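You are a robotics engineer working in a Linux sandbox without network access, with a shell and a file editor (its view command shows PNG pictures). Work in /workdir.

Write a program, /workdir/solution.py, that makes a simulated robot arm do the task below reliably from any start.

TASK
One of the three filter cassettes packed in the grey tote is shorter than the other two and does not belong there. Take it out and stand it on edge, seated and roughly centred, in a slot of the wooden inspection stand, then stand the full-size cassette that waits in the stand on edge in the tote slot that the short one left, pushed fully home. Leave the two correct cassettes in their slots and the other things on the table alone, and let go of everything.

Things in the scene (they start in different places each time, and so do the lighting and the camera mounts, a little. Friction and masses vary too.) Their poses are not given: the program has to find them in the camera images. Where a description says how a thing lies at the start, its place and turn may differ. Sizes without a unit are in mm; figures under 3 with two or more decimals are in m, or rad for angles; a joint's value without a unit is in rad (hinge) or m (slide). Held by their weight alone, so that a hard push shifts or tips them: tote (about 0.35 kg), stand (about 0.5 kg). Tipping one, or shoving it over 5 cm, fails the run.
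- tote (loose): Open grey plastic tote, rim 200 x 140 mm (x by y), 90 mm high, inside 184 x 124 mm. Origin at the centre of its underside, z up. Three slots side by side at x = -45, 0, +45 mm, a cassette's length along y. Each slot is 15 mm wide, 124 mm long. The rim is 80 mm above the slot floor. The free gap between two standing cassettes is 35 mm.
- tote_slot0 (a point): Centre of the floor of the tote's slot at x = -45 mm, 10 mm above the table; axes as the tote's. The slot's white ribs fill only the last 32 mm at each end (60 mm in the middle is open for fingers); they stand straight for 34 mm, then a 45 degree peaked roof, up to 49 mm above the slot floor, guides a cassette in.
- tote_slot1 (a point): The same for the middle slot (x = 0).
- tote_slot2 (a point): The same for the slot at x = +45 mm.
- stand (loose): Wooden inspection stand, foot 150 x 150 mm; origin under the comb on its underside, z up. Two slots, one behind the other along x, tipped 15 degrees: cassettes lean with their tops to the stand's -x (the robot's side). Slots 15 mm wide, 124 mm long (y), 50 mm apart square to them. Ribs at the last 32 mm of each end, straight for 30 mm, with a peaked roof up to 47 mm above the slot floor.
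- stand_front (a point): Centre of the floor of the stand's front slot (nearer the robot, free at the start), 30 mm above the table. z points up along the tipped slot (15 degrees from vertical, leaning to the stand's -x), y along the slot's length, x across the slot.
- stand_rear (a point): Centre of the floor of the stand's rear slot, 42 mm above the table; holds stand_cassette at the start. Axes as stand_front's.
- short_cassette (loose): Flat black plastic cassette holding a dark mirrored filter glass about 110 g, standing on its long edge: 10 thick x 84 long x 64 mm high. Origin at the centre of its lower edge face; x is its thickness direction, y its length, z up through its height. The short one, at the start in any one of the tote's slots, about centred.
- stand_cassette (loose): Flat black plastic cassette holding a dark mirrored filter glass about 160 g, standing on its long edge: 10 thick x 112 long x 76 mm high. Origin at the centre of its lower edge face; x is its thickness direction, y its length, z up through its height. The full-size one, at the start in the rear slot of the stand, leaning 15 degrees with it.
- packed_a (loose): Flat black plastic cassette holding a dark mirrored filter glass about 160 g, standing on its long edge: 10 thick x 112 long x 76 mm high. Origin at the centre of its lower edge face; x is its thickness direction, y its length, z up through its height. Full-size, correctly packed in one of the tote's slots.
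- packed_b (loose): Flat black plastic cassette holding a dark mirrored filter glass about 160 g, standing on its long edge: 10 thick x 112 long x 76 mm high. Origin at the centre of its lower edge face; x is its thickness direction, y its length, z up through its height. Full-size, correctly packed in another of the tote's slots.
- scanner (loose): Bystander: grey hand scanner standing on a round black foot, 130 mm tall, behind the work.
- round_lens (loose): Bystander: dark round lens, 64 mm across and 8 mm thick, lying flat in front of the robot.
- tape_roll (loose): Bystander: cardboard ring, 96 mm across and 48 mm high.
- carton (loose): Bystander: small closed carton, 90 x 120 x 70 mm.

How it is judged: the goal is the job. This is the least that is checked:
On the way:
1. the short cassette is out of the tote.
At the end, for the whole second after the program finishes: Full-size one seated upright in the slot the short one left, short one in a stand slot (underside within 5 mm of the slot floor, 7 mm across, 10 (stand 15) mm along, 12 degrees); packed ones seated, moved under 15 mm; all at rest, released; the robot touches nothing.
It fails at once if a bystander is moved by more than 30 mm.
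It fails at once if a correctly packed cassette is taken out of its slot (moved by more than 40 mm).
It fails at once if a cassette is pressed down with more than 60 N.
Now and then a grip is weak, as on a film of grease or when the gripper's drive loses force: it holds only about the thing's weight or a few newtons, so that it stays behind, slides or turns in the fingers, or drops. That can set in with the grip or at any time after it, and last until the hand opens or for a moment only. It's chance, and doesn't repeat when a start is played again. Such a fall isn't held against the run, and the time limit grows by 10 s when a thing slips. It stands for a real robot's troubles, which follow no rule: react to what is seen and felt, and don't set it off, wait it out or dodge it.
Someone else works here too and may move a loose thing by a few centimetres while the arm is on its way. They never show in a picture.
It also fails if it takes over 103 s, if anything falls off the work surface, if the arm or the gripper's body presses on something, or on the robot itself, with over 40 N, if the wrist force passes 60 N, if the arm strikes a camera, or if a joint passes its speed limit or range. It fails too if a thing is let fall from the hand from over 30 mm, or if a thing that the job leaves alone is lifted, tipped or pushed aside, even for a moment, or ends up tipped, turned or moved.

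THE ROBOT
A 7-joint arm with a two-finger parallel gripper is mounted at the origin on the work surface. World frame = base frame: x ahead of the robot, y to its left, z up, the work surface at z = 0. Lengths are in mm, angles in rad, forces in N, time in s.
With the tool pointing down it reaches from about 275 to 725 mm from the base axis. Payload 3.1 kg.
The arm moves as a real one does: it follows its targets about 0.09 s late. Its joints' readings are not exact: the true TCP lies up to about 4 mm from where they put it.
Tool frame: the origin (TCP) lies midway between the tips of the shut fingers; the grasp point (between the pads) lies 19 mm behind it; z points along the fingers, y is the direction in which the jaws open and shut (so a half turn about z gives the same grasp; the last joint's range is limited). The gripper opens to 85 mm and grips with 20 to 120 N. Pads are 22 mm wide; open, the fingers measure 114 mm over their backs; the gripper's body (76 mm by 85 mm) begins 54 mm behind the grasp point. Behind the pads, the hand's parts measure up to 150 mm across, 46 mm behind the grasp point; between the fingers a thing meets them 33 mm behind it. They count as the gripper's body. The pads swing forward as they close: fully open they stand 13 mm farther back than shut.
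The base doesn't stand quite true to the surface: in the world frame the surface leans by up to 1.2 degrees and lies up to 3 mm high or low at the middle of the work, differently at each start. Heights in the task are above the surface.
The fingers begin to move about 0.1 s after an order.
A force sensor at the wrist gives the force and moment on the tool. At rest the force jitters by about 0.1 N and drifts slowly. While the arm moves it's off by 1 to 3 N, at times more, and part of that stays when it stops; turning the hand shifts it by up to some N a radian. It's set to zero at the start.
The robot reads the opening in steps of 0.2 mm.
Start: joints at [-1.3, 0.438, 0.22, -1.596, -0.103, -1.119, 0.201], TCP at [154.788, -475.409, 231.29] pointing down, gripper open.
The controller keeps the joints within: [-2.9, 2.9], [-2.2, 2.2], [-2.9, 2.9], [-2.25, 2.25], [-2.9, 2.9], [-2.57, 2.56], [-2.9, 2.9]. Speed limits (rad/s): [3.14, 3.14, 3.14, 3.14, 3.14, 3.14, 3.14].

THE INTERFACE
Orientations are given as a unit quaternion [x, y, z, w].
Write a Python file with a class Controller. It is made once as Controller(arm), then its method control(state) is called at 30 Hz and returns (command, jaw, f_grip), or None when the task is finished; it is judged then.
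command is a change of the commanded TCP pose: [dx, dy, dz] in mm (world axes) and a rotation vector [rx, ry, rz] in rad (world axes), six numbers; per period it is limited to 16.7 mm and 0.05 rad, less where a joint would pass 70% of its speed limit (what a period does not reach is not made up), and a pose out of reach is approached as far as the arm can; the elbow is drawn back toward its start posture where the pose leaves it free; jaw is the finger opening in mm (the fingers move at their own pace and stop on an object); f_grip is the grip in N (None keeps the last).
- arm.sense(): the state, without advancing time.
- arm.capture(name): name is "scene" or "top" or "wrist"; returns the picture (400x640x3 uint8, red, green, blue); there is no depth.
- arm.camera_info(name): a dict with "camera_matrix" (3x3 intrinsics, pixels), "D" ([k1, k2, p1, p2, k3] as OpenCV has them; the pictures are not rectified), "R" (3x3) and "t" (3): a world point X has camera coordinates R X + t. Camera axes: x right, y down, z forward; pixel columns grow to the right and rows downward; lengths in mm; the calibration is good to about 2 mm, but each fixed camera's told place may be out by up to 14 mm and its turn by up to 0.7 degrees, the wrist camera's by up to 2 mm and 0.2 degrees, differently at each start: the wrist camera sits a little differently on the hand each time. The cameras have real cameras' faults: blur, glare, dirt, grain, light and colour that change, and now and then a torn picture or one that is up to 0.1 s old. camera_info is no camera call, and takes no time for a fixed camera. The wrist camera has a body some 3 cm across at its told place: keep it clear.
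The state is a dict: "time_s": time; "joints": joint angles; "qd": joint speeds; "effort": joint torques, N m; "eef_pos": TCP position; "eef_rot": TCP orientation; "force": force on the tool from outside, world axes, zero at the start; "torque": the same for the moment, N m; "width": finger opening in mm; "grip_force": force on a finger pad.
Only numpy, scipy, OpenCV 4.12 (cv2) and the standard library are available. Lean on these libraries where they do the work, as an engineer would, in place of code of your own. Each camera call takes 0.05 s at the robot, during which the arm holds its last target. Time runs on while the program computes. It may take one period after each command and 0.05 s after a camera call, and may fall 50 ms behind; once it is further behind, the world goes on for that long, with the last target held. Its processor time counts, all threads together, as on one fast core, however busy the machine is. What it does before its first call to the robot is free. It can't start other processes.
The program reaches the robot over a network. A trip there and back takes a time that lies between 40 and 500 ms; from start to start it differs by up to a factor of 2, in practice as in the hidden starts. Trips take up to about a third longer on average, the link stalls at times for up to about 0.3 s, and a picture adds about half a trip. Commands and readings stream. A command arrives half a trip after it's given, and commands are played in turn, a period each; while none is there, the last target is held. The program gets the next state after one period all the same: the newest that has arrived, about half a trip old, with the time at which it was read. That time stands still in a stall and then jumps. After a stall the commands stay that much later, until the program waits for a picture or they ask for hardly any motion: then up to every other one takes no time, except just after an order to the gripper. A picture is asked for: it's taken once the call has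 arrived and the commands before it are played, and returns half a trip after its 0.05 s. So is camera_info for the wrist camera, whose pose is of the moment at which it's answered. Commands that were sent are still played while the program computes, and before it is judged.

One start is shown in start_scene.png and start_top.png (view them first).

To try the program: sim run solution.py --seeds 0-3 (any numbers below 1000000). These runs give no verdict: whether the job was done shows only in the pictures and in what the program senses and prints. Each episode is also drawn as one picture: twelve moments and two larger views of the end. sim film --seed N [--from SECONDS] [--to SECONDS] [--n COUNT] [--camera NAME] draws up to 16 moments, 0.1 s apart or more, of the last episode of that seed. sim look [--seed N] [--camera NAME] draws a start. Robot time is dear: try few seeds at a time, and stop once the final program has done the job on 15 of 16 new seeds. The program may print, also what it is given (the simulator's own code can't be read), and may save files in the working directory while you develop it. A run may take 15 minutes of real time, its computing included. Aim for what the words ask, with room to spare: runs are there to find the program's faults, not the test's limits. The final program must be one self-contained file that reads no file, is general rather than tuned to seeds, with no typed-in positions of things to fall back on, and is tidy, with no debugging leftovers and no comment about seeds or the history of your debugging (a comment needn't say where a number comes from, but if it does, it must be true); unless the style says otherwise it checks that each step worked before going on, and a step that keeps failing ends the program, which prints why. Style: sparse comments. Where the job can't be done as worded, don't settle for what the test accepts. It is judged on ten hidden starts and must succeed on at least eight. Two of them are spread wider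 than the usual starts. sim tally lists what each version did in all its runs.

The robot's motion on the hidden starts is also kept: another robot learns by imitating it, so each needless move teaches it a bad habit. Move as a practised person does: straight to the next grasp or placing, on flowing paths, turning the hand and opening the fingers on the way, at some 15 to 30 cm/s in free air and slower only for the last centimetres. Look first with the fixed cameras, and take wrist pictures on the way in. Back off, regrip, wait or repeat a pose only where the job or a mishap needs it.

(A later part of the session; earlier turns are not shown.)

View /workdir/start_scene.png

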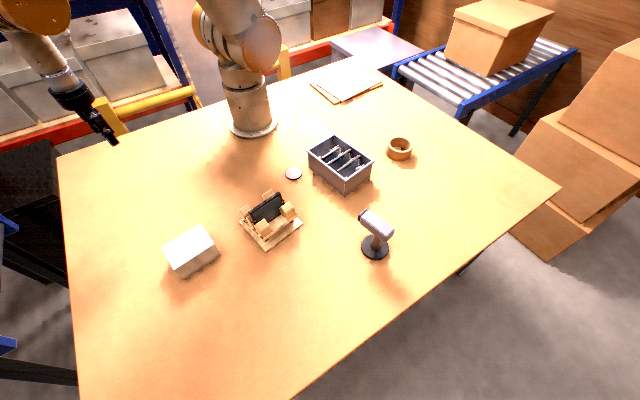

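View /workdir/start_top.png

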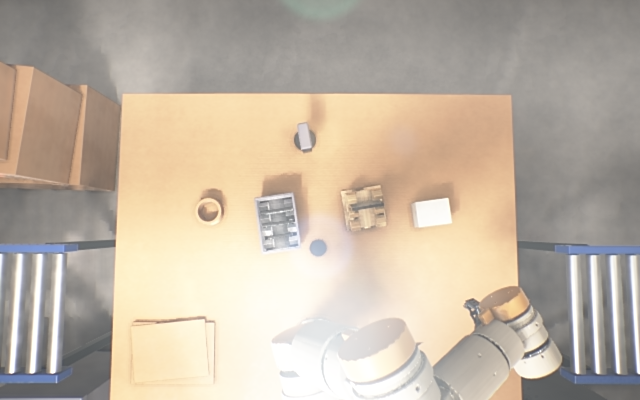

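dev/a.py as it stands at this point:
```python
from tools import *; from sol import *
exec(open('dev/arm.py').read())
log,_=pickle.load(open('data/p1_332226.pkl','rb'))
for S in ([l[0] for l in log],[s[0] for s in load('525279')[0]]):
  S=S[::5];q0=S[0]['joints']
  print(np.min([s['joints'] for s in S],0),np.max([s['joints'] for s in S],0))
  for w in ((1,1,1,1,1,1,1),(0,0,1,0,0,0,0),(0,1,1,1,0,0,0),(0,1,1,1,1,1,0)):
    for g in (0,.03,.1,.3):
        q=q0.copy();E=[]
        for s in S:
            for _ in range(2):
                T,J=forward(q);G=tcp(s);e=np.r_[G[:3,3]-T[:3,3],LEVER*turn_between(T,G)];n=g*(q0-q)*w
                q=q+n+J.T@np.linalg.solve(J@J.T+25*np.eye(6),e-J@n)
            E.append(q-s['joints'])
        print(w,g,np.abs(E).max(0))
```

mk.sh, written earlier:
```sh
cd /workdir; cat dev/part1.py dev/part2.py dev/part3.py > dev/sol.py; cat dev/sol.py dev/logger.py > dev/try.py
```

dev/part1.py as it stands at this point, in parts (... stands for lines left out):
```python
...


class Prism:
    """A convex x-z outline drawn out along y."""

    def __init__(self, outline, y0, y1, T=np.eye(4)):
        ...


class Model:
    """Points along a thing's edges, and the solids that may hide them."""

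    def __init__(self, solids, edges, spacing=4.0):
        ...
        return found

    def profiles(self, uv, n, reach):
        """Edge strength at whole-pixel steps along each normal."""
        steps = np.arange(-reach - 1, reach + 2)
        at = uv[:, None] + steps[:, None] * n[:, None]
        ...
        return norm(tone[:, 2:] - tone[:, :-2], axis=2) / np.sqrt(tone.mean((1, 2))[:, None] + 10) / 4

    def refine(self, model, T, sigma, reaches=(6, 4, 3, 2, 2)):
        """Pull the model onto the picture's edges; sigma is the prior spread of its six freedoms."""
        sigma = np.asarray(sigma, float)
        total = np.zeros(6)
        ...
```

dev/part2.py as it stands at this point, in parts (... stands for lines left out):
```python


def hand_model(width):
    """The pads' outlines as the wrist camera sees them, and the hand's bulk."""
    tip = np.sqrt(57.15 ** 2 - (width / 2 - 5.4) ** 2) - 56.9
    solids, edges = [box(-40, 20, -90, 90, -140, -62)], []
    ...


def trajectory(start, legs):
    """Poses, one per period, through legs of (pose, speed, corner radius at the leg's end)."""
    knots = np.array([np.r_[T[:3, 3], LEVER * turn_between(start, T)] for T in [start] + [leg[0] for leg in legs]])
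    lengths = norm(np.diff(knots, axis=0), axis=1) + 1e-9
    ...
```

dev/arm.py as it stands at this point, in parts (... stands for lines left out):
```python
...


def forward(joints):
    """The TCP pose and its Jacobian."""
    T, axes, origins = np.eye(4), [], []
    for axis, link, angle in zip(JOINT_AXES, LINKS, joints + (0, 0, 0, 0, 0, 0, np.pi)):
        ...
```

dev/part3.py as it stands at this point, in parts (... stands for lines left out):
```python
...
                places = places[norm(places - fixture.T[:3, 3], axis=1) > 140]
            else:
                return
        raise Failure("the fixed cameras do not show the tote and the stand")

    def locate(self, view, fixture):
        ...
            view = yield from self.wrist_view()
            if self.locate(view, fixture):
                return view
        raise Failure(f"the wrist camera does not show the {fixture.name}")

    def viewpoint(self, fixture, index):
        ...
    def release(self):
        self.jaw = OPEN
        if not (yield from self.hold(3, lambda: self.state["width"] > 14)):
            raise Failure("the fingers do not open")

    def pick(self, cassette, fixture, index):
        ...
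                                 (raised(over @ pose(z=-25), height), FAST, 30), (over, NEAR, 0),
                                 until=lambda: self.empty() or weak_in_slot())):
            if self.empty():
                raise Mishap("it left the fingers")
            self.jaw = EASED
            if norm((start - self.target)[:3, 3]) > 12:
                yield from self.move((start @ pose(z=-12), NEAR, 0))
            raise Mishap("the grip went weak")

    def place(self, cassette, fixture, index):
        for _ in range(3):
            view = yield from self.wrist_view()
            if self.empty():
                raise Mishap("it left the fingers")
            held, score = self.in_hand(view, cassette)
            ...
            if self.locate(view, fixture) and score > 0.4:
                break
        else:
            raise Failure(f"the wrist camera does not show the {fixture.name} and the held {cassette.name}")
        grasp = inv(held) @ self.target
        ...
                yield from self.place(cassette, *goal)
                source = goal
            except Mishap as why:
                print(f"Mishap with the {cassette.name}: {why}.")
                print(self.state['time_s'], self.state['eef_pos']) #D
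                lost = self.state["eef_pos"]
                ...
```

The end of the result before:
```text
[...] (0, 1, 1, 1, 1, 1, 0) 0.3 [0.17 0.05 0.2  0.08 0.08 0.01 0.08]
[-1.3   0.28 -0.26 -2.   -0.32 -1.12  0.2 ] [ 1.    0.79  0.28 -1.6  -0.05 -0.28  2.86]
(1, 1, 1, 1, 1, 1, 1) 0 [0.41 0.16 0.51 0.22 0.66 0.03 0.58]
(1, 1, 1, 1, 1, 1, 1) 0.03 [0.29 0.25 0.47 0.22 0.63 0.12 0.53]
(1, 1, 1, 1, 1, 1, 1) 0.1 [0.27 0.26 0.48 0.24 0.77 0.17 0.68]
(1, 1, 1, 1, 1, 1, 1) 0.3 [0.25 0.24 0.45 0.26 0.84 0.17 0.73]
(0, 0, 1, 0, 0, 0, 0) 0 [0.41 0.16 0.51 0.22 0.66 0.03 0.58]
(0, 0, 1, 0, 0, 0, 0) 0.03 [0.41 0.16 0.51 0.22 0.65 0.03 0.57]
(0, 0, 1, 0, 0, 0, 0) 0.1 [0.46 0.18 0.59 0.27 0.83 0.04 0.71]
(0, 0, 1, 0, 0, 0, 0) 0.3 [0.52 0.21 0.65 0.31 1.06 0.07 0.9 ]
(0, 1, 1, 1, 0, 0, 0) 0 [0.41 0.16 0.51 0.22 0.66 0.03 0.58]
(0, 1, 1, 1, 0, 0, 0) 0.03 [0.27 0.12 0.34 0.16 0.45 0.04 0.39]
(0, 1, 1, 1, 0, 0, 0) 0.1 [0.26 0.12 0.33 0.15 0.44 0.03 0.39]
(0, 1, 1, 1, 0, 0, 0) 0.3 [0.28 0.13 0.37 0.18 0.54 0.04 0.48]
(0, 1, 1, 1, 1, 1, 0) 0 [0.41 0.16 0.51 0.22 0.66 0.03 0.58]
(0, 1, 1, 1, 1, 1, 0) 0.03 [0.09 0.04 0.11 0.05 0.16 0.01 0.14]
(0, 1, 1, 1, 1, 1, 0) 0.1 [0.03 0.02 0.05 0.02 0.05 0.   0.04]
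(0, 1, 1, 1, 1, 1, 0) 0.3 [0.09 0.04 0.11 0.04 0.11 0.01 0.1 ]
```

```bash
cd /workdir; cat > dev/part1.py <<'E'
"""Swap the short cassette in the tote for the full-size one in the stand.

Things are found by fitting edge models to pictures: roughly from a fixed camera, then with the
wrist camera on the way in to each grasp and placing. Poses are 4x4 matrices, lengths are in mm.
"""
from itertools import product

import cv2
import numpy as np
from numpy.linalg import inv, norm
from scipy.ndimage import maximum_filter1d
from scipy.spatial import ConvexHull
from scipy.spatial.transform import Rotation

cv2.setNumThreads(1)

DT = 1 / 30
FAST, NEAR, SLOW, SEATING, CREEP = 280.0, 130.0, 60.0, 40.0, 2.5
ACCEL = 700.0
LEVER = 280.0  # mm of path that a radian of turn counts for
GRIP = 25.0
WIDE, OPEN, SHUT = 85.0, 27.0, 0.0
PINCH = 0.08  # squeezed this little, a cassette is held but slides when it is pushed
EDGE = 0.2  # strength of a faint edge

JOINT_AXES = np.array([(0, 0, 1), (0, 1, 0), (0, 0, 1), (0, -1, 0), (0, 0, 1), (0, -1, 0), (0, 0, 1)], float)
LINKS = np.array([(0, 0, 366), (0, 119.4, 416.7), (0, 0, 0), (0, -99.3, 326.8), (0, 0, 0), (0, -74, 360.3), (0, 0, 0)])
JOINT_RANGE = np.array([2.9, 2.2, 2.9, 2.25, 2.9, 2.56, 2.9])
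JOINT_SPEED = 1.9


# ---------------------------------------------------------------- geometry

def pose(x=0.0, y=0.0, z=0.0, rx=0.0, ry=0.0, rz=0.0):
    T = np.eye(4)
    T[:3, :3] = cv2.Rodrigues(np.array([rx, ry, rz], float))[0]
    T[:3, 3] = x, y, z
    return T


def apply(T, points):
    return np.asarray(points) @ T[:3, :3].T + T[:3, 3]


def moved_to(T, position):
    return pose(*position - T[:3, 3]) @ T


def raised(T, z):
    return pose(z=max(0.0, z - T[2, 3])) @ T


def step_between(A, B):
    return np.r_[B[:3, 3] - A[:3, 3], Rotation.from_matrix(B[:3, :3] @ A[:3, :3].T).as_rotvec()]


def stepped(T, step):
    return moved_to(pose(0, 0, 0, *step[3:]) @ T, T[:3, 3] + step[:3])


def angle_between(A, B):
    return np.arccos(np.clip(((A[:3, :3] * B[:3, :3]).sum() - 1) / 2, -1, 1))


def span(reach, step):
    return np.arange(-reach, reach + step / 2, step)


def turns(reach_deg, step_deg):
    return np.radians(span(reach_deg, step_deg))


def grid(*axes):
    return np.stack(np.meshgrid(*axes), -1).reshape(-1, len(axes)).astype(float)


def tcp_of(state):
    return pose(*state["eef_pos"], *Rotation.from_quat(state["eef_rot"]).as_rotvec())


def camera_of(info):
    T = np.eye(4)
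    T[:3, :3], T[:3, 3] = info["R"], info["t"]
    return inv(T)


def loop(corners):
    corners = np.array(corners, float)
    return list(zip(corners, np.roll(corners, 1, 0)))


def rectangle(hx, hy, z):
    return loop([(-hx, -hy, z), (hx, -hy, z), (hx, hy, z), (-hx, hy, z)])


def circle(radius, z):
    return loop([(radius * np.cos(a), radius * np.sin(a), z) for a in turns(170, 20)])


class Prism:
    """A convex x-z outline drawn out along y."""

    def __init__(self, outline, y0, y1, T):
        a, b = (apply(T, [(x, y, z) for x, z in outline]) for y in (y0, y1))
        self.planes = np.unique(ConvexHull(np.vstack([a, b])).equations.round(6), axis=0)
        self.edges = loop(a) + loop(b) + list(zip(a, b))

    def hides(self, eye, points):
        start = points @ self.planes[:, :3].T + self.planes[:, 3] + 0.05
        slope = (eye - points) @ self.planes[:, :3].T + 1e-9
        t = -start / slope
        return np.where(slope < 0, t, 0).max(1, initial=0) < np.where(slope > 0, t, 1).min(1, initial=1)


def box(x0, x1, y0, y1, z0, z1, T=pose()):
    return Prism([(x0, z0), (x1, z0), (x1, z1), (x0, z1)], y0, y1, T)


def edges_of(solids):
    return [edge for solid in solids for edge in solid.edges]


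class Model:
    """Points along a thing's edges, and the solids that may hide them."""

    def __init__(self, solids, edges, spacing=4.0):
        self.solids = solids
        points, tangents = [], []
        for a, b in edges:
            n = max(2, round(norm(b - a) / spacing))
            points.append(a + np.outer((np.arange(n) + 0.8) / (n + 0.6), b - a))
            tangents.append(np.tile((b - a) / norm(b - a), (n, 1)))
        self.points, self.tangents = np.vstack(points), np.vstack(tangents)

    def hides(self, T, eye, points):
        back = inv(T)
        eye, points = apply(back, eye), apply(back, points)
        return np.any([solid.hides(eye, points) for solid in self.solids], axis=0)


# ---------------------------------------------------------------- pictures

class View:
    """An undistorted picture, its camera pose, and the known things that block the sight."""

    def __init__(self, image, info, camera):
        K = np.asarray(info["camera_matrix"], float)
        self.eye = camera[:3, 3]
        self.P = K @ inv(camera)[:3]
        self.size = image.shape[1::-1]
        self.blockers = []
        maps = cv2.initUndistortRectifyMap(K, np.asarray(info["D"], float), None, K, self.size, cv2.CV_32FC1)
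        image = cv2.remap(image, *maps, cv2.INTER_LINEAR, borderMode=cv2.BORDER_REPLICATE)
        self.image = image #D
        self.tone = cv2.GaussianBlur(image.astype(np.float32), (0, 0), 0.7)
        # The grain is the edge direction as a doubled angle, weighted by a saturating edge strength.
        gx, gy = (cv2.Sobel(self.tone, -1, k, 1 - k, scale=1 / 16) for k in (1, 0))
        xx, yy, xy, light = (cv2.transform(a, np.ones((1, 3))) for a in (gx * gx, gy * gy, gx * gy, self.tone))
        light = light / 3 + 10
        floor = max(EDGE ** 2, 4 * float(np.median(((xx + yy) / light)[::7, ::7])))
        self.grain = cv2.merge([xx - yy, 2 * xy]) / (xx + yy + 2 * floor * light)[..., None]

    def project(self, points):
        h = apply(self.P, points)
        return h[..., :2] / h[..., 2:]

    def sample(self, image, points):
        u, v = self.project(points).astype(int).clip(0, np.subtract(self.size, 1)).T
        return image[v, u]

    def greyness(self, points):
        """About 0 for the table's warm colour, 1 for grey or black."""
        warmth = np.log((self.tone[..., 0] + 10) / (self.tone[..., 2] + 10))
        return np.clip(1 - self.sample(warmth, points) / max(np.percentile(warmth[::7, ::7], 70), 0.1), 0, 1)

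    def shows(self, points):
        uv = self.project(points)
        ok = np.all((uv > 4) & (uv < np.subtract(self.size, 5)), axis=1)
        for model, T in self.blockers:
            ok &= ~model.hides(T, self.eye, points)
        return ok

    def visible(self, model, T, alone=False):
        points = apply(T, model.points)
        ok = np.full(len(points), True) if alone else self.shows(points)
        ok &= ~model.hides(T, self.eye, points)
        return model.points[ok], model.tangents[ok]

    def normals(self, T, points, tangents):
        uv = self.project(apply(T, points))
        d = self.project(apply(T, points + tangents)) - uv
        d /= norm(d, axis=1, keepdims=True) + 1e-9
        return uv, d[:, ::-1] * (1, -1)

    def search(self, model, starts, shifts, blur, count=1, apart=6.0, samples=200, alone=False):
        """The best matches among all start poses, each moved by all shifts, as (pose, score)."""
        grain = cv2.GaussianBlur(self.grain, (0, 0), blur)
        moved = (shifts @ self.P[:, :3].T).astype(np.float32)
        scores = np.full((len(starts), len(shifts)), -1.0)
        for i, T in enumerate(starts):
            points, tangents = self.visible(model, T, alone)
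            if len(points) < 8:
                continue
            pick = np.linspace(0, len(points) - 1, min(samples, len(points))).astype(int)
            _, n = self.normals(T, points[pick], tangents[pick])
            want = np.c_[n[:, 0] ** 2 - n[:, 1] ** 2, 2 * n[:, 0] * n[:, 1]].astype(np.float32)
            h = apply(self.P @ T, points[pick]).astype(np.float32)
            u, v, depth = (moved[:, k, None] + h[:, k] for k in range(3))
            seen = cv2.remap(grain, u / depth, v / depth, cv2.INTER_NEAREST)
            scores[i] = np.einsum("ijk,jk->i", seen, want) / len(pick)
        found = []
        for _ in range(count):
            i, j = np.unravel_index(scores.argmax(), scores.shape)
            found.append((pose(*shifts[j]) @ starts[i], scores[i, j]))
            alike = [angle_between(starts[i], T) < 0.3 for T in starts]
            scores[np.ix_(alike, norm(shifts - shifts[j], axis=1) < apart)] = -1
        return found

    def profiles(self, uv, n, reach):
        """Edge strength at whole-pixel steps along each normal."""
        at = uv[:, None] + span(reach + 1, 1)[:, None] * n[:, None]
        along = (n[:, ::-1] * (1, -1))[:, None]
        tone = sum(cv2.remap(self.tone, (at + k * along).astype(np.float32), None, cv2.INTER_LINEAR,
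                             borderMode=cv2.BORDER_REPLICATE) for k in (-1.5, 0, 1.5)) / 3
        return norm(tone[:, 2:] - tone[:, :-2], axis=2) / np.sqrt(tone.mean((1, 2))[:, None] + 10) / 4

    def refine(self, model, T, sigma, reaches=(4, 3, 2, 2)):
        """Pull the model onto the picture's edges; sigma is the prior spread of its six freedoms."""
        points, tangents = self.visible(model, T)
        if len(points) < 20:
            return T, 0.0
        rows, total = np.arange(len(points)), np.zeros(6)
        for reach in reaches:
            uv, n = self.normals(T, points, tangents)
            strength = self.profiles(uv, n, reach + 1)
            left, mid, right = strength[:, :-2], strength[:, 1:-1], strength[:, 2:]
            merit = (mid >= left) * (mid > right) * mid ** 2 / (mid ** 2 + EDGE ** 2)
            k = (merit * mid ** 0.3 * np.exp(-(span(reach, 1) / reach) ** 2)).argmax(1)
            a, b, c, merit = (values[rows, k] for values in (left, mid, right, merit))
            miss = k - reach + np.clip(0.5 * (c - a) / np.maximum(2 * b - a - c, 1e-6), -0.5, 0.5)
            M = self.P @ T
            shift = (n @ M[:2, :3] - (n * uv).sum(1)[:, None] * M[2, :3]) / apply(M, points)[:, 2:]
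            J = np.hstack([shift, np.cross(points, shift)]) * sigma
            step = np.zeros(6)
            for _ in range(4):
                A = 0.5 * J.T * merit / (1 + ((miss - J @ step) / (0.35 * reach)) ** 2) ** 2
                step = np.linalg.solve(A @ J + np.eye(6), A @ miss - total)
            total += step
            T = T @ pose(*step * sigma)
        return T, float(np.mean(merit * np.exp(-0.5 * (miss - J @ step) ** 2)))


def best(fits):
    return max(fits, key=lambda fit: fit[1])


E
cat > dev/part2.py <<'E'
# ---------------------------------------------------------------- things

class Cassette:
    """Its origin is its centre; x runs through its thickness, y along it, z to its top edge."""

    def __init__(self, name, length, height, bite):
        self.name, self.length, self.height, self.bite = name, length, height, bite
        self.half = np.array([10, length, height]) / 2
        body, top = self.body(pose()), rectangle(*self.half - 0.2)
        self.outline = Model([body], body.edges, 3)
        self.model = Model([body], body.edges + top + top[1::2] * 5, 3)
        self.top = Model([body], top + top[1::2] * 3, 3)
        self.T = None

    def body(self, T):
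        x, y, z = self.half - 0.2
        return box(-x, x, -y, y, -z, z, T)

    def grasp(self, side, lean=0.0):
        """The TCP for a grip on both faces, the wrist camera toward y = side."""
        tip = pose(z=self.height / 2 - self.bite, rx=lean)
        return tip @ pose(rz=side * np.pi / 2) @ pose(rx=np.pi)

    def depth(self, T):
        """How far its lowest corner lies under its centre."""
        return abs(T[2, :3]) @ self.half


class Slot:
    def __init__(self, fixture, local):
        self.fixture, self.local = fixture, local
        self.holds = None

    def seat(self, cassette):
        return self.fixture.T @ self.local @ pose(z=cassette.height / 2)

    def offset(self, cassette):
        return (inv(self.seat(cassette)) @ cassette.T)[:3, 3]


class Fixture:
    def __init__(self, name, solids, edges, slots):
        self.name, self.solids, self.edges = name, solids, edges
        self.slots = [Slot(self, local) for local in slots]
        self.bare = Model(solids, edges)
        self.T = None

    def loaded(self, stress=0):
        """A model with the cassettes in, their edges counted stress times."""
        slabs = [s.holds.body(s.local @ pose(z=s.holds.height / 2)) for s in self.slots if s.holds]
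        return Model(self.solids + slabs, self.edges + edges_of(slabs) * stress)


def ribs(centres, half, straight, T):
    return [Prism([(x - half, 0), (x + half, 0), (x + half, straight), (x, straight + half), (x - half, straight)],
                  30 * end, 62 * end, T) for x in centres for end in (-1, 1)]


def make_tote():
    comb = ribs((-67.5, -22.5, 22.5, 67.5), 15, 34, pose(z=10))
    walls = [box(-100, 100, 62 * k, 70 * k, 0, 90) for k in (-1, 1)]
    walls += [box(92 * k, 100 * k, -70, 70, 0, 90) for k in (-1, 1)]
    edges = rectangle(99.5, 69.5, 90) * 2 + rectangle(92, 62, 90) + edges_of(comb)
    return Fixture("tote", comb + walls, edges, [pose(x, 0, 10) for x in (-45, 0, 45)])


def make_stand():
    comb = pose(z=36, ry=-np.radians(15))
    solids = ribs((-50, 0, 50), 17.5, 30, comb)
    solids += [box(-70, 80, -75, 75, 0, 8), box(-67.5, 67.5, -66, 66, -10, 0, comb)]
    return Fixture("stand", solids, edges_of(solids), [comb @ pose(x) for x in (-25, 25)])


def bystander_models():
    """Carton, tape roll, lens and scanner: the outline to look for, and the room to leave."""
    kinds = [(rectangle(45, 60, 70), 55, 70, 75), (circle(48, 48) + circle(38, 48), 55, 55, 55),
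             (circle(32, 8), 42, 42, 12), (circle(40, 8), 80, 80, 135)]
    return [(Model([], edges), Model([box(-x, x, -y, y, 0, z)], edges)) for edges, x, y, z in kinds]


def pad_setback(width):
    """How far the fingertips stand behind the TCP at this opening."""
    return 56.9 - np.sqrt(57.15 ** 2 - (width / 2 - 5.4) ** 2)


def hand_models(width):
    """The pads' outlines as the wrist camera sees them, and the hand's bulk."""
    tip = -pad_setback(width)
    solids, edges = [box(-40, 20, -90, 90, -140, -62)], []
    for k in (-1, 1):
        y = k * width / 2
        solids += [box(-12, 12, y - k, y + 14 * k, tip - 38, tip + 1),
                   box(-16, 16, y - k, y + 40 * k, tip - 70, tip - 38)]
        a, b, c, d = np.array([(10.2, y + 7 * k, tip), (10.2, y, tip), (-10.2, y, tip), (-10.2, y, tip - 18)])
        edges += [(a, b)] * 3 + [(b, c), (c, d)]
    return Model([], edges, 1.5), Model(solids, edges)


def hand_spheres(width):
    """Fingers, gripper body, camera and wrist as rows of x, y, z, radius in the tool frame."""
    y, z = width / 2, -pad_setback(width)
    finger = [(4, y + 6, z - 9, 6), (4, y + 7, z - 26, 7), (5, y + 18, z - 53, 13), (0, 52, -82, 20)]
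    body = [(0, 0, -105, 42), (0, 0, -150, 45), (69, -17, -143, 28), (0, 0, -210, 55), (0, 0, -280, 70),
            (0, 0, -360, 125)]
    return np.array([(i * x, j * y, z, r) for x, y, z, r in finger for i in (-1, 1) for j in (-1, 1)] + body, float)


class Obstacles:
    def __init__(self, placed):
        planes = [solid.planes @ inv(T) for model, T in placed for solid in model.solids]
        self.firsts = np.cumsum([0] + [len(p) for p in planes[:-1]])
        self.planes = np.vstack(planes)

    def gaps(self, points):
        heights = points @ self.planes[:, :3].T + self.planes[:, 3]
        return np.maximum.reduceat(heights, self.firsts, axis=1).min(1)

    def room(self, T, spheres):
        return (self.gaps(apply(T, spheres[:, :3])) - spheres[:, 3]).min()


def likely_places(view):
    """The middle of the arm's reach, and shifts from there to places where the picture is busy."""
    places = grid(np.arange(280, 880, 5), span(560, 5), [0])
    busy = view.sample(cv2.blur(norm(view.grain, axis=2), (31, 31)), places + (0, 0, 50))
    middle = places.mean(0)
    return middle, places[np.argsort(-busy)] - middle


def locate(view, fixture, least):
    """Update the fixture's pose from a wrist picture if it fits at least so well."""
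    starts = [fixture.T @ pose(rz=a) for a in turns(18, 3)]
    found = view.search(fixture.loaded(1), starts, grid(span(72, 3), span(72, 3), (-5, 5)), 2.0, 3, 10, 120)
    model = fixture.loaded()
    starts = [T @ pose(rz=a) for T, _ in found for a in turns(1.5, 1.5)]
    found = view.search(model, starts, grid(span(6, 1.5), span(6, 1.5), span(12, 2)), 1.0, 3, 3.5, 240)
    T, _ = best(view.refine(model, T, (5, 5, 6, 0.008, 0.008, 0.05), (4, 4, 3, 2, 2)) for T, _ in found)
    T, fit = view.refine(model, T, (5, 5, 6, 0.003, 0.003, 0.05), (3, 2, 2))
    print('  ', fixture.name, (inv(fixture.T) @ T)[:3, 3].round(1), T[:3, 3].round(1).tolist(), np.degrees(step_between(pose(), T)[3:]).round(1), round(fit, 2)) #D
    if fit < least:
        return False
    fixture.T = T
    view.blockers.append((fixture.bare, T))
    return True


def fit_in_slot(view, cassette, slot, play):
    """The cassette's likeliest pose if it is seated in the slot, its fit, and how clearly its ends show."""
    seat = slot.seat(cassette)
    starts = [seat @ pose(rz=a) for a in span(0.04, 0.02)]
    ys = np.copysign(1, apply(inv(seat), view.eye)[1]) * span(cassette.length / 2 + play, 0.5)
    strip = grid((-2, 0, 2), ys, [cassette.height / 2])
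    half = cassette.length - 1
    fits = []
    for T, _ in view.search(cassette.top, starts, np.outer(span(8, 0.5), seat[:3, 0]), 0.8, 3, 2.5):
        # The top is a plain strip with a cross edge at each end, clearest at the camera's end.
        strength = view.profiles(*view.normals(T, strip, np.array([[1.0, 0, 0]])), 0)
        shown = view.shows(apply(T, strip[1::3]))
        strength = np.median(strength.reshape(-1, 3), axis=1) * shown
        edge = strength / (strength + 1.5 * EDGE)
        end = np.where(shown, 0.8 * maximum_filter1d(edge, 5) + 0.2 * edge, 0.25)
        ends = 0.3 * end[:-2 * half] + 0.7 * end[2 * half:] - maximum_filter1d(edge, 2 * half - 15)[half:-half]
        T = T @ pose(y=ys[half + ends.argmax()])
        T, fit = view.refine(cassette.top, T, (2, 1, 0.3, 0.005, 1e-4, 0.03), (2, 2))
        fits.append((T, fit + ends.max(), ends.max()))
    if play > 7: print('     slot', cassette.name[:5], (inv(seat) @ best(fits)[0])[:3, 3].round(1), np.round(best(fits)[1:], 2)) #D
    return best(fits)


def fit_in_hand(view, cassette, tcp, grasp):
    """The held cassette's pose and fit; it may have slid or turned between the pads."""
    starts = [tcp @ pose(z=-12, ry=a) @ pose(z=12) @ inv(grasp) for a in turns(30, 3)]
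    shifts = grid(span(8, 1), [0], np.arange(-6, cassette.bite, 1.5)) @ tcp[:3, :3].T
    found = view.search(cassette.model, starts, shifts, 1.2, 3, 3, 120)
    slid = best(view.refine(cassette.model, T, (0.2, 3, 3, 0.05, 0.003, 0.003)) for T, _ in found)
    kept = view.refine(cassette.model, tcp @ inv(grasp), (0.2, 2, 0.3, 0.005, 0.003, 0.003))
    print('     hand', *[(np.round(step_between(pose(), grasp @ inv(tcp) @ T)[1:4] * (1, 1, 57.3), 1).tolist(), round(s, 2)) for T, s in (kept, slid)]) #D
    return slid if slid[1] > kept[1] + 0.15 else kept


def fit_loose(view, cassette, starts, shifts, sigma, count=4):
    """The cassette's likeliest pose among these, rated by its outline, its colour and how much of it shows."""
    inside = grid(*(np.linspace(-0.8, 0.8, n) * h for n, h in zip((2, 7, 5), cassette.half)))
    fits = []
    for T, _ in view.search(cassette.outline, starts, shifts, 2.0, count, 12, 80, alone=True):
        near = [T @ pose(0, 0, 0, *turn) for turn in np.vstack([np.eye(3), -np.eye(3), np.zeros(3)]) * sigma[3:]]
        T, _ = view.search(cassette.outline, near, grid(*[span(4.5, 1.5)] * 3), 1.0)[0]
        T, fit = view.refine(cassette.outline, T, sigma, (4, 4, 3, 2, 2))
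        points = apply(T, inside)
        shown = view.shows(points)
        grey = np.mean(view.greyness(points[shown]) > 0.4) if shown.any() else 0.0
        fits.append((T, fit * grey * min(1.0, 2.5 * shown.mean())))
    return best(fits)


def fit_fallen(view, cassette, table, fixtures, slots):
    """Look for the cassette in any attitude on the table, and cocked in or above the slots."""
    places = apply(table, grid(span(200, 4), span(240, 4), [0]))
    places = places[view.shows(places + (0, 0, 30))]
    places = places[np.maximum(view.greyness(places + (0, 0, 8)), view.greyness(places + (0, 0, 38))) > 0.4]
    for fixture in fixtures:
        local = abs(apply(inv(fixture.T), places))
        places = places[np.any(local[:, :2] > fixture.bare.points[:, :2].max(0), axis=1)]
    fits = [(cassette.T, 0.0)]
    flat = pose(ry=np.pi / 2)
    resting = [([flat], (3, 3, 3, 0.05, 0.01, 0.01)), ([pose()], (3, 3, 3, 0.01, 0.01, 0.05)),
               ([pose(rx=np.pi / 2)], (3, 3, 3, 0.01, 0.05, 0.01))]
    propped = [pose(0, 0, 0, *np.radians(turn) * k) @ flat for k in (-1, 1)
               for turn in ((15, 0), (30, 0), (45, 0), (62, 0), (0, 20), (0, 45), (0, 68))]
    for attitudes, sigma in resting + [(propped, (3, 3, 3, 0.08, 0.1, 0.1))] if len(places) else []:
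        starts = [table @ pose(z=cassette.depth(A), rz=a) @ A for A in attitudes for a in turns(87.5, 5)]
        T, fit = fit_loose(view, cassette, starts, places - table[:3, 3], sigma)
        fits.append((T, fit - 0.06 * (attitudes is propped)))
    for slot in slots:
        seat = slot.seat(cassette)
        shifts = grid(span(3, 3), span(90, 3), np.arange(0, 70, 3)) @ seat[:3, :3].T
        starts = [seat @ pose(rx=a) for a in turns(90, 6)]
        fits.append(fit_loose(view, cassette, starts, shifts, (2, 3, 3, 0.06, 0.03, 0.03)))
    print('     fallen', [(T[:3, 3].round().tolist(), round(float(f), 2)) for T, f in fits[1:]]) #D
    return best(fits)


# ---------------------------------------------------------------- motion

def trajectory(start, legs):
    """Poses, one per period, through legs of (pose, speed, corner radius at the leg's end)."""
    scale = np.repeat((1.0, LEVER), 3)
    stops = [start] + [leg[0] for leg in legs]
    runs = np.array([step_between(A, B) * scale for A, B in zip(stops, stops[1:])])
    lengths = norm(runs, axis=1) + 1e-9
    u = np.linspace(0, 1, 41)[1:, None]
    path, limit = [np.zeros((1, 6))], [[0.0]]
    for i, (corner, (_, speed, radius)) in enumerate(zip(np.cumsum(runs, axis=0), legs)):
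        r = 0 if i + 1 == len(legs) else min(radius, 0.95 * norm(corner - path[-1][-1]), 0.6 * lengths[i + 1])
        a = corner - runs[i] * r / lengths[i]
        path.append(path[-1][-1] * (1 - u) + a * u)
        limit.append(np.full(len(u), speed))
        if r > 0:
            b = corner + runs[i + 1] * r / lengths[i + 1]
            path.append(a * (1 - u) ** 2 + 2 * corner * u * (1 - u) + b * u ** 2)
            pace = norm((corner - a) * (1 - u) + (b - corner) * u, axis=1)
            cornering = pace * np.sqrt(3 * ACCEL / (norm(a + b - 2 * corner) + 1e-9))
            limit.append(np.clip(cornering, 10, max(speed, legs[i + 1][1])))
    path, v = np.vstack(path), np.concatenate(limit)
    ds = norm(np.diff(path, axis=0), axis=1) + 1e-9
    v[-1] = 0
    for i in range(len(ds)):
        v[i + 1] = min(v[i + 1], np.sqrt(v[i] ** 2 + 2 * ACCEL * ds[i]))
    for i in reversed(range(len(ds))):
        v[i] = min(v[i], np.sqrt(v[i + 1] ** 2 + 2 * ACCEL * ds[i]))
    t = np.r_[0, np.cumsum(2 * ds / (v[1:] + v[:-1]))]
    ticks = np.arange(-4 * DT, t[-1] + 5 * DT, DT)
    smooth = np.array([np.convolve(np.interp(ticks, t, c), np.ones(5) / 5, "valid") for c in path.T]).T
    steps = np.diff(smooth, axis=0)
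    poses = [start]
    for step in steps:
        poses.append(stepped(poses[-1], step / scale))
    # Turns blended at corners do not quite add up; the remainder is spread along the path.
    rest, covered = step_between(poses[-1], stops[-1]), np.cumsum(norm(steps, axis=1) + 1e-9)
    return [stepped(T, rest * s / covered[-1]) for T, s in zip(poses[1:], covered)]


def forward(joints):
    """The TCP pose and its Jacobian."""
    T, axes, origins = np.eye(4), [], []
    for axis, link, angle in zip(JOINT_AXES, LINKS, joints + (0, 0, 0, 0, 0, 0, np.pi)):
        axes.append(T[:3, :3] @ axis)
        origins.append(T[:3, 3])
        T = T @ pose(0, 0, 0, *axis * angle)
        T[:3, 3] = apply(T, link)
    return T, np.hstack([np.cross(axes, T[:3, 3] - origins), LEVER * np.array(axes)]).T


def strain(joints, posture, stops):
    """The largest share of a joint's range or speed that a fast move through these poses would use."""
    scale, lapse, worst = np.repeat((1.0, LEVER), 3), 0.2, 0.0
    for A, B in zip([forward(joints)[0]] + stops, stops):
        run = step_between(A, B)
        for share in np.linspace(0, 1, 2 + int(norm(run * scale) / FAST / lapse))[1:]:
            before, goal = joints, stepped(A, run * share)
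            for _ in range(2):
                T, J = forward(joints)
                miss = step_between(T, goal) * scale
                pull = 0.1 * np.r_[(posture - joints)[:6], 0]
                joints = joints + pull + J.T @ np.linalg.solve(J @ J.T + 25 * np.eye(6), miss - J @ pull)
            worst = max(worst, *abs(joints) / JOINT_RANGE, *abs(joints - before) / lapse / JOINT_SPEED,
                        1.35 - abs(joints[3]))
            if worst > 1.2:
                return worst
    return worst


E
cat > dev/part3.py <<'E'
# ---------------------------------------------------------------- the job

class Failure(Exception):
    """Ends the program."""


class Mishap(Exception):
    """Ends one try at moving a cassette."""


class Controller:
    def __init__(self, arm):
        self.arm = arm
        self.tote, self.stand = self.fixtures = make_tote(), make_stand()
        self.short = Cassette("short cassette", 84, 64, bite=25)
        self.full = Cassette("full-size cassette", 112, 76, bite=32)
        for slot in self.tote.slots + self.stand.slots[1:]:
            slot.holds = self.full
        self.jaw = WIDE
        self.carried = None
        self.steps = self.job()

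    def control(self, state):
        self.state = state
        if self.carried and 8.5 < state["width"] < 11:
            cassette, grasp = self.carried
            cassette.T = tcp_of(state) @ inv(grasp)
        try:
            return next(self.steps), self.jaw, GRIP
        except StopIteration:
            print("Done: both cassettes are seen seated.")
        except Failure as why:
            print(f"Giving up: {why}.")
        return None

    def job(self):
        self.calibrate()
        self.survey()
        self.choose_side()
        vacated = yield from self.single_out()
        front, rear = self.stand.slots
        yield from self.transfer(self.short, vacated, front, rear)
        rear.holds = None
        source = rear if self.is_seated(self.full, rear) else (yield from self.find(self.full, [rear]))
        yield from self.transfer(self.full, source, vacated, vacated)

    # Moving

    def send(self, T):
        self.step, self.target = step_between(self.target, T), T
        return self.step

    def move(self, *legs, until=lambda: False):
        """Follow the legs; brake and return True if until() comes true on the way."""
        for T in trajectory(self.target, legs):
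            if until():
                step = self.step
                for share in np.linspace(1, 0, 2 + int(norm(step[:3]) / 1.5))[1:-1]:
                    yield self.send(stepped(self.target, step * share))
                return True
            yield self.send(T)
        return False

    def hold(self, seconds, until=lambda: False):
        for _ in range(round(seconds / DT)):
            if until():
                return True
            yield self.send(self.target)
        return False

    def empty(self):
        return self.state["width"] < 6

    def release(self, opening=OPEN):
        self.jaw, self.carried = opening, None
        enough = min(self.state["width"] + 4, opening - 2)
        if not (yield from self.hold(3, lambda: self.state["width"] > enough)):
            raise Failure("the fingers do not open")

    def way_out(self, height):
        """Legs that draw the open hand back along its fingers and up to this height."""
        back = self.target @ pose(z=-np.clip(140 - self.target[2, 3], 0, 85))
        return [(back, NEAR, 18), (raised(back, height), FAST, 40)][:1 + int(height > back[2, 3] + 5)]

    def reaches(self, *stops):
        return strain(self.state["joints"], self.posture, list(stops)) < 0.97

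    # Looking

    def wrist_view(self):
        yield from self.hold(0.27)
        image = self.arm.capture("wrist")
        self.state = self.arm.sense()
        self.target = tcp_of(self.state)
        self.view = View(image, self.lens, self.target @ self.mount)
        self.view.blockers.append((hand_models(self.state["width"])[1], self.target))
        return self.view

    def calibrate(self):
        """Correct the wrist camera's told place by where it sees the pads."""
        self.lens = self.arm.camera_info("wrist")
        self.state = self.arm.sense()
        self.target, self.posture = tcp_of(self.state), self.state["joints"]
        self.mount = inv(self.target) @ camera_of(self.lens)
        pads = hand_models(self.state["width"])[0]
        for _ in range(3):
            view = View(self.arm.capture("wrist"), self.lens, self.mount)
            seen, _ = view.search(pads, [pose()], grid(span(5, 0.5), span(5, 0.5), [0]), 0.7)[0]
            seen, fit = view.refine(pads, seen, (2, 2, 1, 1e-4, 1e-4, 1e-4), (3, 2, 2))
            print('pads', seen[:3, 3].round(2), round(fit, 2)) #D
            if fit > 0.6 and norm(seen[:3, 3]) < 4.5:
                self.mount = inv(seen) @ self.mount
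                return
        print("The pads do not show clearly; using the wrist camera's told place.")

    def survey(self):
        for name in ("top", "scene", "top", "scene"):
            info = self.arm.camera_info(name)
            self.overview = view = View(self.arm.capture(name), info, camera_of(info))
            middle, shifts = likely_places(view)
            shifts = shifts[:3600]
            starts = [pose(*middle, rz=a) for a in turns(45, 5)]
            for fixture, stress in zip(self.fixtures, (1, 3)):
                (fixture.T, score), (_, rival) = view.search(fixture.loaded(stress), starts, shifts, 0.6, 2, 70)
                print(name, fixture.name, fixture.T[:2, 3], round(score, 2), round(rival, 2)) #D
                if score < 1.2 * rival:
                    break
                shifts = shifts[norm(middle + shifts - fixture.T[:3, 3], axis=1) > 140]
            else:
                return
        raise Failure("the fixed cameras do not show the tote and the stand")

    def choose_side(self):
        """Of the two half turns of the hand, take the nearer unless it strains the arm."""
        strains = {}
        for side in (-1, 1):
            self.side = side
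            tote, stand = (f.slots[0].seat(self.full) @ self.full.grasp(side) for f in self.fixtures)
            stops = [leg[0] for leg in self.way_in()] + [tote, raised(tote, 180), stand @ pose(z=-120), stand]
            strains[side] = strain(self.posture, self.posture, stops)
            print('side', side, round(strains[side], 3)) #D
            if strains[side] < 0.97:
                return
        self.side = min(strains, key=strains.get)

    def way_in(self):
        over = self.viewpoint(self.tote.slots[1])
        high = pose(z=40) @ over
        begin, end = (np.arctan2(T[1, 0], T[0, 0]) for T in (self.target, over))
        midway = moved_to(pose(rz=(end - begin) / 2) @ self.target, (self.target + high)[:3, 3] / 2)
        midway[:2, 3] *= max(1.0, 380 / norm(midway[:2, 3]))
        return (midway, FAST, 200), (high, FAST, 60), (over, FAST, 0)

    def viewpoint(self, slot):
        rise = 95 if slot.fixture is self.tote else 77
        return slot.seat(self.full) @ pose(0, -12 * self.side, rise) @ self.full.grasp(self.side)

    def look_at(self, fixture):
        for least in (0.55, 0.5, 0.42):
            view = yield from self.wrist_view()
            if locate(view, fixture, least):
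                return view
        raise Failure(f"the wrist camera does not show the {fixture.name}")

    def single_out(self):
        """Go to the tote and return the slot that holds the short cassette."""
        tote, stand, rough = self.tote, self.stand, self.tote.T
        self.jaw = OPEN
        yield from self.move(*self.way_in())
        view = yield from self.look_at(tote)
        # The table's lean and the fixed camera's error hold for the stand too, unless the tote was moved.
        self.overview_error = (tote.T - rough)[:3, 3]
        self.overview_error[:2] *= norm(self.overview_error[:2]) < 25
        stand.T = stepped(stand.T, np.r_[self.overview_error, np.cross((0, 0, 1), tote.T[:3, 2])])
        shortness = np.zeros(3)
        for aside in (0, 15, -15):
            if aside:
                yield from self.move((self.viewpoint(tote.slots[1]) @ pose(0, aside, -15), NEAR, 0))
                view = yield from self.look_at(tote)
            fits = [[fit_in_slot(view, c, slot, 7) for c in (self.short, self.full)] for slot in tote.slots]
            shortness += [short[2] - full[2] for short, full in fits]
            print('   shortness', shortness.round(2)) #D
            _, second, first = np.argsort(shortness)
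            if shortness[first] > max(0.1, shortness[second] + 0.35):
                self.short.T = fits[first][0][0]
                return tote.slots[first]
        raise Failure("no cassette in the tote is clearly the short one")

    def is_seated(self, cassette, slot):
        T, fit, ends = fit_in_slot(self.view, cassette, slot, 22)
        if ends > 0.15 and fit > 0.8:
            cassette.T, slot.holds = T, cassette
        return slot.holds is cassette

    # Handling

    def transfer(self, cassette, source, goal, outlook):
        """Bring the cassette to the goal slot, and check it there from above the outlook slot."""
        for _ in range(5):
            try:
                if source:
                    grasp = yield from self.pick(cassette, source)
                else:
                    grasp = yield from self.retrieve(cassette, goal)
                yield from self.carry(cassette, grasp, source, goal)
                yield from self.insert(cassette, grasp, goal)
            except Mishap as why:
                print(f"Mishap with the {cassette.name}: {why}.")
                print(self.state['time_s'], cassette.T[:3, 3].round()) #D
            yield from self.release(max(self.jaw, OPEN))
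            source = yield from self.whereabouts(cassette, goal, outlook)
            if source is goal and abs(goal.offset(cassette)[1]) < 8:
                return
        raise Failure(f"the {cassette.name} would not go to its slot")

    def close_on(self, at, depth, size):
        """Go in along the fingers, slowly for the last depth, and grip a thing of this size."""
        free, opening = self.state["force"], self.jaw

        def blocked():
            return (free - self.state["force"]) @ at[:3, 2] > 14 and self.state["width"] > size + 4

        entry = at @ pose(z=-depth - 25)
        if not (yield from self.move((entry, FAST, 18), (at @ pose(z=-depth), NEAR, 0), (at, SLOW, 0), until=blocked)):
            self.jaw = SHUT
            yield from self.hold(2.5, lambda: blocked() or self.state["width"] < size + 1)
        print('   grip', round(self.state['time_s'], 1), round(self.state['width'], 1), round(self.state['grip_force']), self.state['force'].round(1)) #D
        if abs(self.state["width"] - size) > 4:
            self.jaw = opening
            yield from self.hold(0.2)
            yield from self.move((entry, NEAR, 0))
            raise Mishap("the fingers did not close on it")

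    def pick(self, cassette, slot):
        across, along, _ = slot.offset(cassette)
        grasp = cassette.grasp(self.side)
        slot.holds = None
        yield from self.close_on(slot.seat(cassette) @ pose(np.clip(across, -1, 1), along) @ grasp, cassette.bite, 10)
        return grasp

    def way_across(self, cassette, grasp, start, up, goal):
        """Legs that lift the cassette along up and end with it over the goal slot."""
        over = goal.seat(cassette) @ pose(z=103)
        height = goal.fixture.T[2, 3] + 140 + cassette.height - cassette.bite
        return [(pose(*35 * up) @ start, NEAR, 0), (raised(pose(*125 * up) @ start, height), FAST, 45),
                (raised(over @ pose(z=22) @ grasp, height), FAST, 30), (over @ grasp, NEAR, 0)]

    def carry(self, cassette, grasp, source, goal):
        start, since = self.target, self.state["time_s"]
        self.carried = cassette, grasp
        up = np.array([0, 0, 1]) - start[2, 1] * start[:3, 1]

        def weak_in_slot():
            weak = self.state["grip_force"] < 0.65 * GRIP and self.state["time_s"] > since + 0.1
            return weak and source and norm(np.cross((self.target - start)[:3, 3], up)) < 1

        legs = self.way_across(cassette, grasp, start, up / norm(up), goal)
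        if (yield from self.move(*legs, until=lambda: self.empty() or weak_in_slot())):
            if self.empty():
                raise Mishap("it left the fingers")
            self.jaw = 10 - PINCH
            if norm((self.target - start)[:3, 3]) > 12:
                yield from self.move((pose(*12 * up) @ start, NEAR, 0))
            raise Mishap("the grip went weak")

    def press_home(self, lowest, up, free):
        """Creep down with the eased grip until the floor is felt."""
        def landed():
            return (self.state["force"] - free) @ up > 4 or self.state["grip_force"] < 0.5

        hit = yield from self.move((lowest, CREEP, 0), until=landed) #D
        print('   seat', round(self.state['time_s'], 1), hit, round((self.state['eef_pos'] - lowest[:3, 3]) @ up - 7, 1), round(self.state['grip_force'], 1)) #D
        return #D
        yield from self.move((lowest, CREEP, 0), until=landed)

    def insert(self, cassette, grasp, slot):
        for least in (0.55, 0.5, 0.42):
            view = yield from self.wrist_view()
            if self.empty():
                raise Mishap("it left the fingers")
            held, fit = fit_in_hand(view, cassette, self.target, grasp)
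            view.blockers.append((cassette.model, held))
            if locate(view, slot.fixture, least) and fit > least - 0.08:
                break
        else:
            raise Failure(f"the wrist camera does not show the {cassette.name} over the {slot.fixture.name}")
        grasp = inv(held) @ self.target
        seat, free = slot.seat(cassette), self.state["force"]
        self.carried = cassette, grasp

        def above(z):
            return seat @ pose(z=z) @ grasp

        # Forces are felt too late to stop on, so the grip is eased as soon as the ribs guide the cassette.
        for step in self.move((above(85), NEAR, 8), (above(40), NEAR, 0), (above(2.5), SEATING, 0),
                              until=lambda: norm(self.state["force"] - free) > 15 or self.empty()):
            if (self.target - above(29))[:3, 3] @ seat[:3, 2] < 0:
                self.jaw = 10 - PINCH
            yield step
        if self.empty():
            raise Mishap("it left the fingers")
        if self.jaw == SHUT:
            raise Mishap("it caught on the way into the slot")
        yield from self.press_home(above(-7), seat[:3, 2], free)

    # Recovering a dropped cassette

    def whereabouts(self, cassette, goal, outlook):
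        """See where the cassette is now; return its slot if it is seated in one."""
        free = [slot for fixture in self.fixtures for slot in fixture.slots if not slot.holds]
        slot = min(free, key=lambda s: norm(s.offset(cassette)[:2]))
        if norm(slot.offset(cassette)[:2]) < 25:
            yield from self.move(*self.way_out(0), (self.viewpoint(outlook if slot is goal else slot), FAST, 0))
            for _ in range(2):
                slot.holds = cassette
                yield from self.look_at(slot.fixture)
                slot.holds = None
                if self.is_seated(cassette, slot):
                    return slot
        return (yield from self.find(cassette, free))

    def table_at(self, position):
        """The table's frame under a position, from the fixtures' poses."""
        weights = np.array([1 / (norm(f.T[:2, 3] - position[:2]) + 30) for f in self.fixtures])
        mean = np.average([f.T for f in self.fixtures], axis=0, weights=weights)
        z = mean[2, 3] - (position[:2] - mean[:2, 3]) @ mean[:2, 2]
        return pose(*position[:2], z, *np.cross((0, 0, 1), mean[:3, 2]))

    def find(self, cassette, slots):
        """Search from above around where the cassette was last; return its slot if it is seated in one."""
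        last = slots[0].seat(cassette) if cassette.T is None else cassette.T
        down = cassette.grasp(self.side)
        self.jaw = WIDE if self.target[2, 3] > 125 else self.jaw
        for shift in ((0, 0, 0), (-70, 90, 0), (-70, -90, 0), (70, 0, 0)):
            table = self.table_at(last[:3, 3] + shift)
            lookout = moved_to(down, table[:3, 3] + (-30, -45 * self.side, 190))
            yield from self.move(*self.way_out(170), (lookout, FAST, 0))
            view = yield from self.wrist_view()
            for fixture in self.fixtures:
                if norm((fixture.T - table)[:3, 3]) < 170:
                    locate(view, fixture, 0.55)
            view.blockers += [(fixture.loaded(), fixture.T) for fixture in self.fixtures]
            near = [slot for slot in slots if norm((slot.fixture.T - table)[:3, 3]) < 200]
            T, fit = fit_fallen(view, cassette, table, self.fixtures, near)
            if fit > 0.55:
                break
        else:
            raise Failure(f"the {cassette.name} is nowhere to be seen")
        # It looks the same upside down, so assume that it has turned as little as it can have.
        twins = [T] + [T @ pose(0, 0, 0, *np.pi * axis) for axis in np.eye(3)]
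        cassette.T = min(twins, key=lambda twin: angle_between(twin, last))
        for slot in slots:
            if np.all(abs(slot.offset(cassette)) < (6, 18, 4)) and angle_between(slot.seat(cassette), cassette.T) < 0.14:
                slot.holds = cassette
                return slot
        return None

    def obstacles(self):
        """The fixtures as they are now, and the bystanders as the first picture showed them."""
        placed = [(fixture.loaded(), fixture.T) for fixture in self.fixtures]
        middle, shifts = likely_places(self.overview)
        shifts = shifts[:len(shifts) // 2]
        for fixture in self.fixtures:
            shifts = shifts[norm(middle + shifts - fixture.T[:3, 3], axis=1) > 105]
        for i, (outline, room) in enumerate(bystander_models()):
            starts = [pose(*middle, rz=a) for a in turns(0 if i else 90, 7.5)]
            T, _ = self.overview.search(outline, starts, shifts, 0.6, samples=60)[0]
            shifts = shifts[norm(middle + shifts - T[:3, 3], axis=1) > 75]
            placed.append((room, pose(*self.overview_error) @ T))
        self.placed = placed #D
        return Obstacles(placed)

    def approach(self, cassette, grasp, opening, sigma):
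        """Bring the hand before a loose cassette and correct that one's pose from there."""
        entry = cassette.T @ grasp @ pose(z=-75)
        for step in self.move(*self.way_out(165), (raised(entry @ pose(z=-25), 165), FAST, 30), (entry, NEAR, 0)):
            if self.target[2, 3] > 125:
                self.jaw = opening
            yield step
        for _ in range(2):
            view = yield from self.wrist_view()
            view.blockers += [(fixture.loaded(), fixture.T) for fixture in self.fixtures]
            T, fit = fit_loose(view, cassette, [cassette.T], grid(span(10, 2), span(10, 2), span(2, 2)), sigma, 2)
            print('   approach', round(self.state['time_s'], 1), (step_between(cassette.T, T) * np.repeat((1, 57.3), 3)).round(1), round(fit, 2)) #D
            if fit > 0.45:
                cassette.T = T
                return
        raise Mishap("it is not where it was")

    def edge_grasp(self, cassette, T, goal, obstacles, margin, before=()):
        """A free and reachable grip on both faces of the cassette at pose T, as (its pose, the grasp)."""
        spheres = hand_spheres(OPEN)
        for lean, twin in product(np.radians((0, 12, -12, 25, -25)), (T, T @ pose(rz=np.pi))):
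            grasp = cassette.grasp(self.side, lean)
            at = twin @ grasp
            entry = at @ pose(z=-100)
            if at[2, 2] > -0.4 or any(obstacles.room(at @ pose(z=-z), spheres) < margin for z in (0, 20, 50, 100)):
                continue
            across = [leg[0] for leg in self.way_across(cassette, grasp, at, np.array([0, 0, 1]), goal)]
            if self.reaches(*before, raised(entry, 165), at, *across[1:], goal.seat(cassette) @ grasp):
                return twin, grasp
        return None

    def retrieve(self, cassette, goal):
        """Grip a cassette that is not seated in a slot, and return the grasp."""
        obstacles = self.obstacles()
        plan = abs(cassette.T[2, 0]) < 0.7 and self.edge_grasp(cassette, cassette.T, goal, obstacles, 0)
        if not plan and abs(cassette.T[2, 0]) > 0.3:
            yield from self.stand_on_end(cassette, goal, obstacles)
            plan = self.edge_grasp(cassette, cassette.T, goal, obstacles, 0, [leg[0] for leg in self.way_out(165)])
        if not plan:
            raise Failure(f"the {cassette.name} lies where the hand cannot grip it")
        cassette.T, grasp = plan
        yield from self.approach(cassette, grasp, OPEN, (3, 3, 3, 0.02, 0.02, 0.02))
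        yield from self.close_on(cassette.T @ grasp, cassette.bite + 10, 10)
        return grasp

    def flat_grasp(self, cassette, lean, side):
        """The TCP for a grip across a lying cassette's height, the pads just clear of its underside."""
        face = np.sign(cassette.T[2, 0])
        tip = pose(face * (11 * abs(np.sin(lean)) - 2.5), rz=face * lean)
        return tip @ pose(ry=-face * np.pi / 2) @ pose(z=pad_setback(cassette.height), rz=side * np.pi / 2)

    def plan_on_end(self, cassette, goal, obstacles):
        """A grasp for the lying cassette, and a pose on its short edge from which it can be gripped anew."""
        spheres, stances = hand_spheres(WIDE), []
        spots = grid(np.arange(300, 680, 40), span(400, 40), [10])
        spots = spots[(obstacles.gaps(spots) > 50) & (norm(spots, axis=1) < 660)]
        tables = [self.table_at(spot) for spot in spots[np.argsort(norm(spots - cassette.T[:3, 3], axis=1))[:30]]]
        for lean, side in product(np.radians((35, -35, 20, -20)), (-1, 1)):
            grasp = self.flat_grasp(cassette, lean, side)
            at = cassette.T @ grasp
            lift = [raised(at @ pose(z=-100), 165), at, raised(at, 200)]
            if any(obstacles.room(at @ pose(z=-z), spheres) < 1 for z in (0, 30, 75)) or not self.reaches(*lift):
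                continue
            on_end = [pose(z=cassette.length / 2, rz=a) @ pose(rx=np.sign(lean) * np.pi / 2) for a in turns(170, 20)]
            for table, upright in product(tables, on_end):
                down = table @ upright @ grasp
                if 380 < norm(apply(down, (0, 0, -360))[:2]) < 680:
                    effort = norm((down - at)[:3, 3]) + LEVER * (angle_between(at, down) - 2 * abs(lean))
                    stances.append((effort, grasp, lift, down))
        for _, grasp, lift, down in sorted(stances, key=lambda stance: stance[0]):
            back = down @ pose(z=-85)
            way = lift + [raised(down, 200), down, back, raised(back, 165)]
            if (all(obstacles.room(T, spheres) > 12 for T in (down, back))
                    and self.edge_grasp(cassette, down @ inv(grasp), goal, obstacles, 12, way)):
                return grasp, down
        raise Failure(f"there is no room to stand the {cassette.name} up again")

    def stand_on_end(self, cassette, goal, obstacles):
        """No finger fits under a lying cassette, so take it by its edges and stand it up on the table."""
        grasp, down = self.plan_on_end(cassette, goal, obstacles)
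        print('   on end', (cassette.T @ grasp)[:3, 2].round(2), down[:3, 3].round(), down[:3, 2].round(2)) #D
        yield from self.approach(cassette, grasp, WIDE, (3, 3, 3, 0.04, 0.015, 0.015))
        yield from self.close_on(cassette.T @ grasp, 20, cassette.height)

        def dropped():
            if self.state["width"] > cassette.height - 4:
                cassette.T = tcp_of(self.state) @ inv(grasp)
            return self.state["width"] < cassette.height - 4

        if not (yield from self.move((pose(z=20) @ self.target, SLOW, 0), (raised(self.target, 200), FAST, 50),
                                     (raised(down, 200), FAST, 50), (pose(z=30) @ down, NEAR, 0),
                                     (pose(z=6) @ down, SEATING, 0), until=dropped)):
            yield from self.hold(1.2, dropped)
        if dropped():
            raise Mishap("it left the fingers")
        self.jaw = cassette.height - 3 * PINCH
        yield from self.press_home(pose(z=-7) @ down, np.array([0, 0, 1]), self.state["force"])
        cassette.T = tcp_of(self.state) @ inv(grasp)
        yield from self.release(WIDE)
E
sh dev/mk.sh; cat > dev/a.py <<'E'
from tools import *; from sol import *
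import time
I=[];J=[]
for tag,which,k in (('d1',0,2),('d2',1,0),('d3',1,2),('d4',0,0)):
    S,P=load(tag); c=Controller(None)
    (n,im,st,_,Ts),info,mount,c.side=P[-2];c.state=st;c.posture=S[0][0]['joints'];c.target=tcp(st)
    c.overview=View(P[1][0][1],info['top'],campose(info['top']));c.overview_error=np.zeros(3)
    v=View(im,WI,tcp(st)@mount); v.blockers.append((hand_models(st['width'])[1],tcp(st)))
    c.tote.T,c.stand.T=Ts['tote'],Ts['stand'];c.tote.slots[k].holds=None
    if which: c.stand.slots[0].holds=c.short;c.stand.slots[1].holds=None
    q=(c.short,c.full)[which];goal=c.tote.slots[k] if which else c.stand.slots[0]
    v.blockers+=[(f.loaded(),f.T) for f in c.fixtures]
    t=time.process_time();table=c.table_at(st['eef_pos'])
    T,f=fit_fallen(v,q,table,c.fixtures,[s for F in c.fixtures for s in F.slots if not s.holds and norm((F.T-table)[:3,3])<200]);print(six(T),f,time.process_time()-t)
    I.append(draw(v,[(q.outline,T)],1.5))
    q.T=min([T]+[T@pose(0,0,0,*np.pi*a) for a in np.eye(3)],key=lambda A:angle_between(A,pose(ry=-.1)))
    t=time.process_time();o=c.obstacles();print([T[:2,3] for _,T in c.placed[2:]],time.process_time()-t)
    p=c.edge_grasp(q,q.T,goal,o,0); print('edge',p and (p[0]@p[1])[:3,2])
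    if not p:
        try: g,d=c.plan_on_end(q,goal,o);print((q.T@g)[:3],d[:3])
        except Failure as e: print(e)
    print(time.process_time()-t)
sheet(I,2)
E
OMP_NUM_THREADS=1 python3 dev/a.py
```

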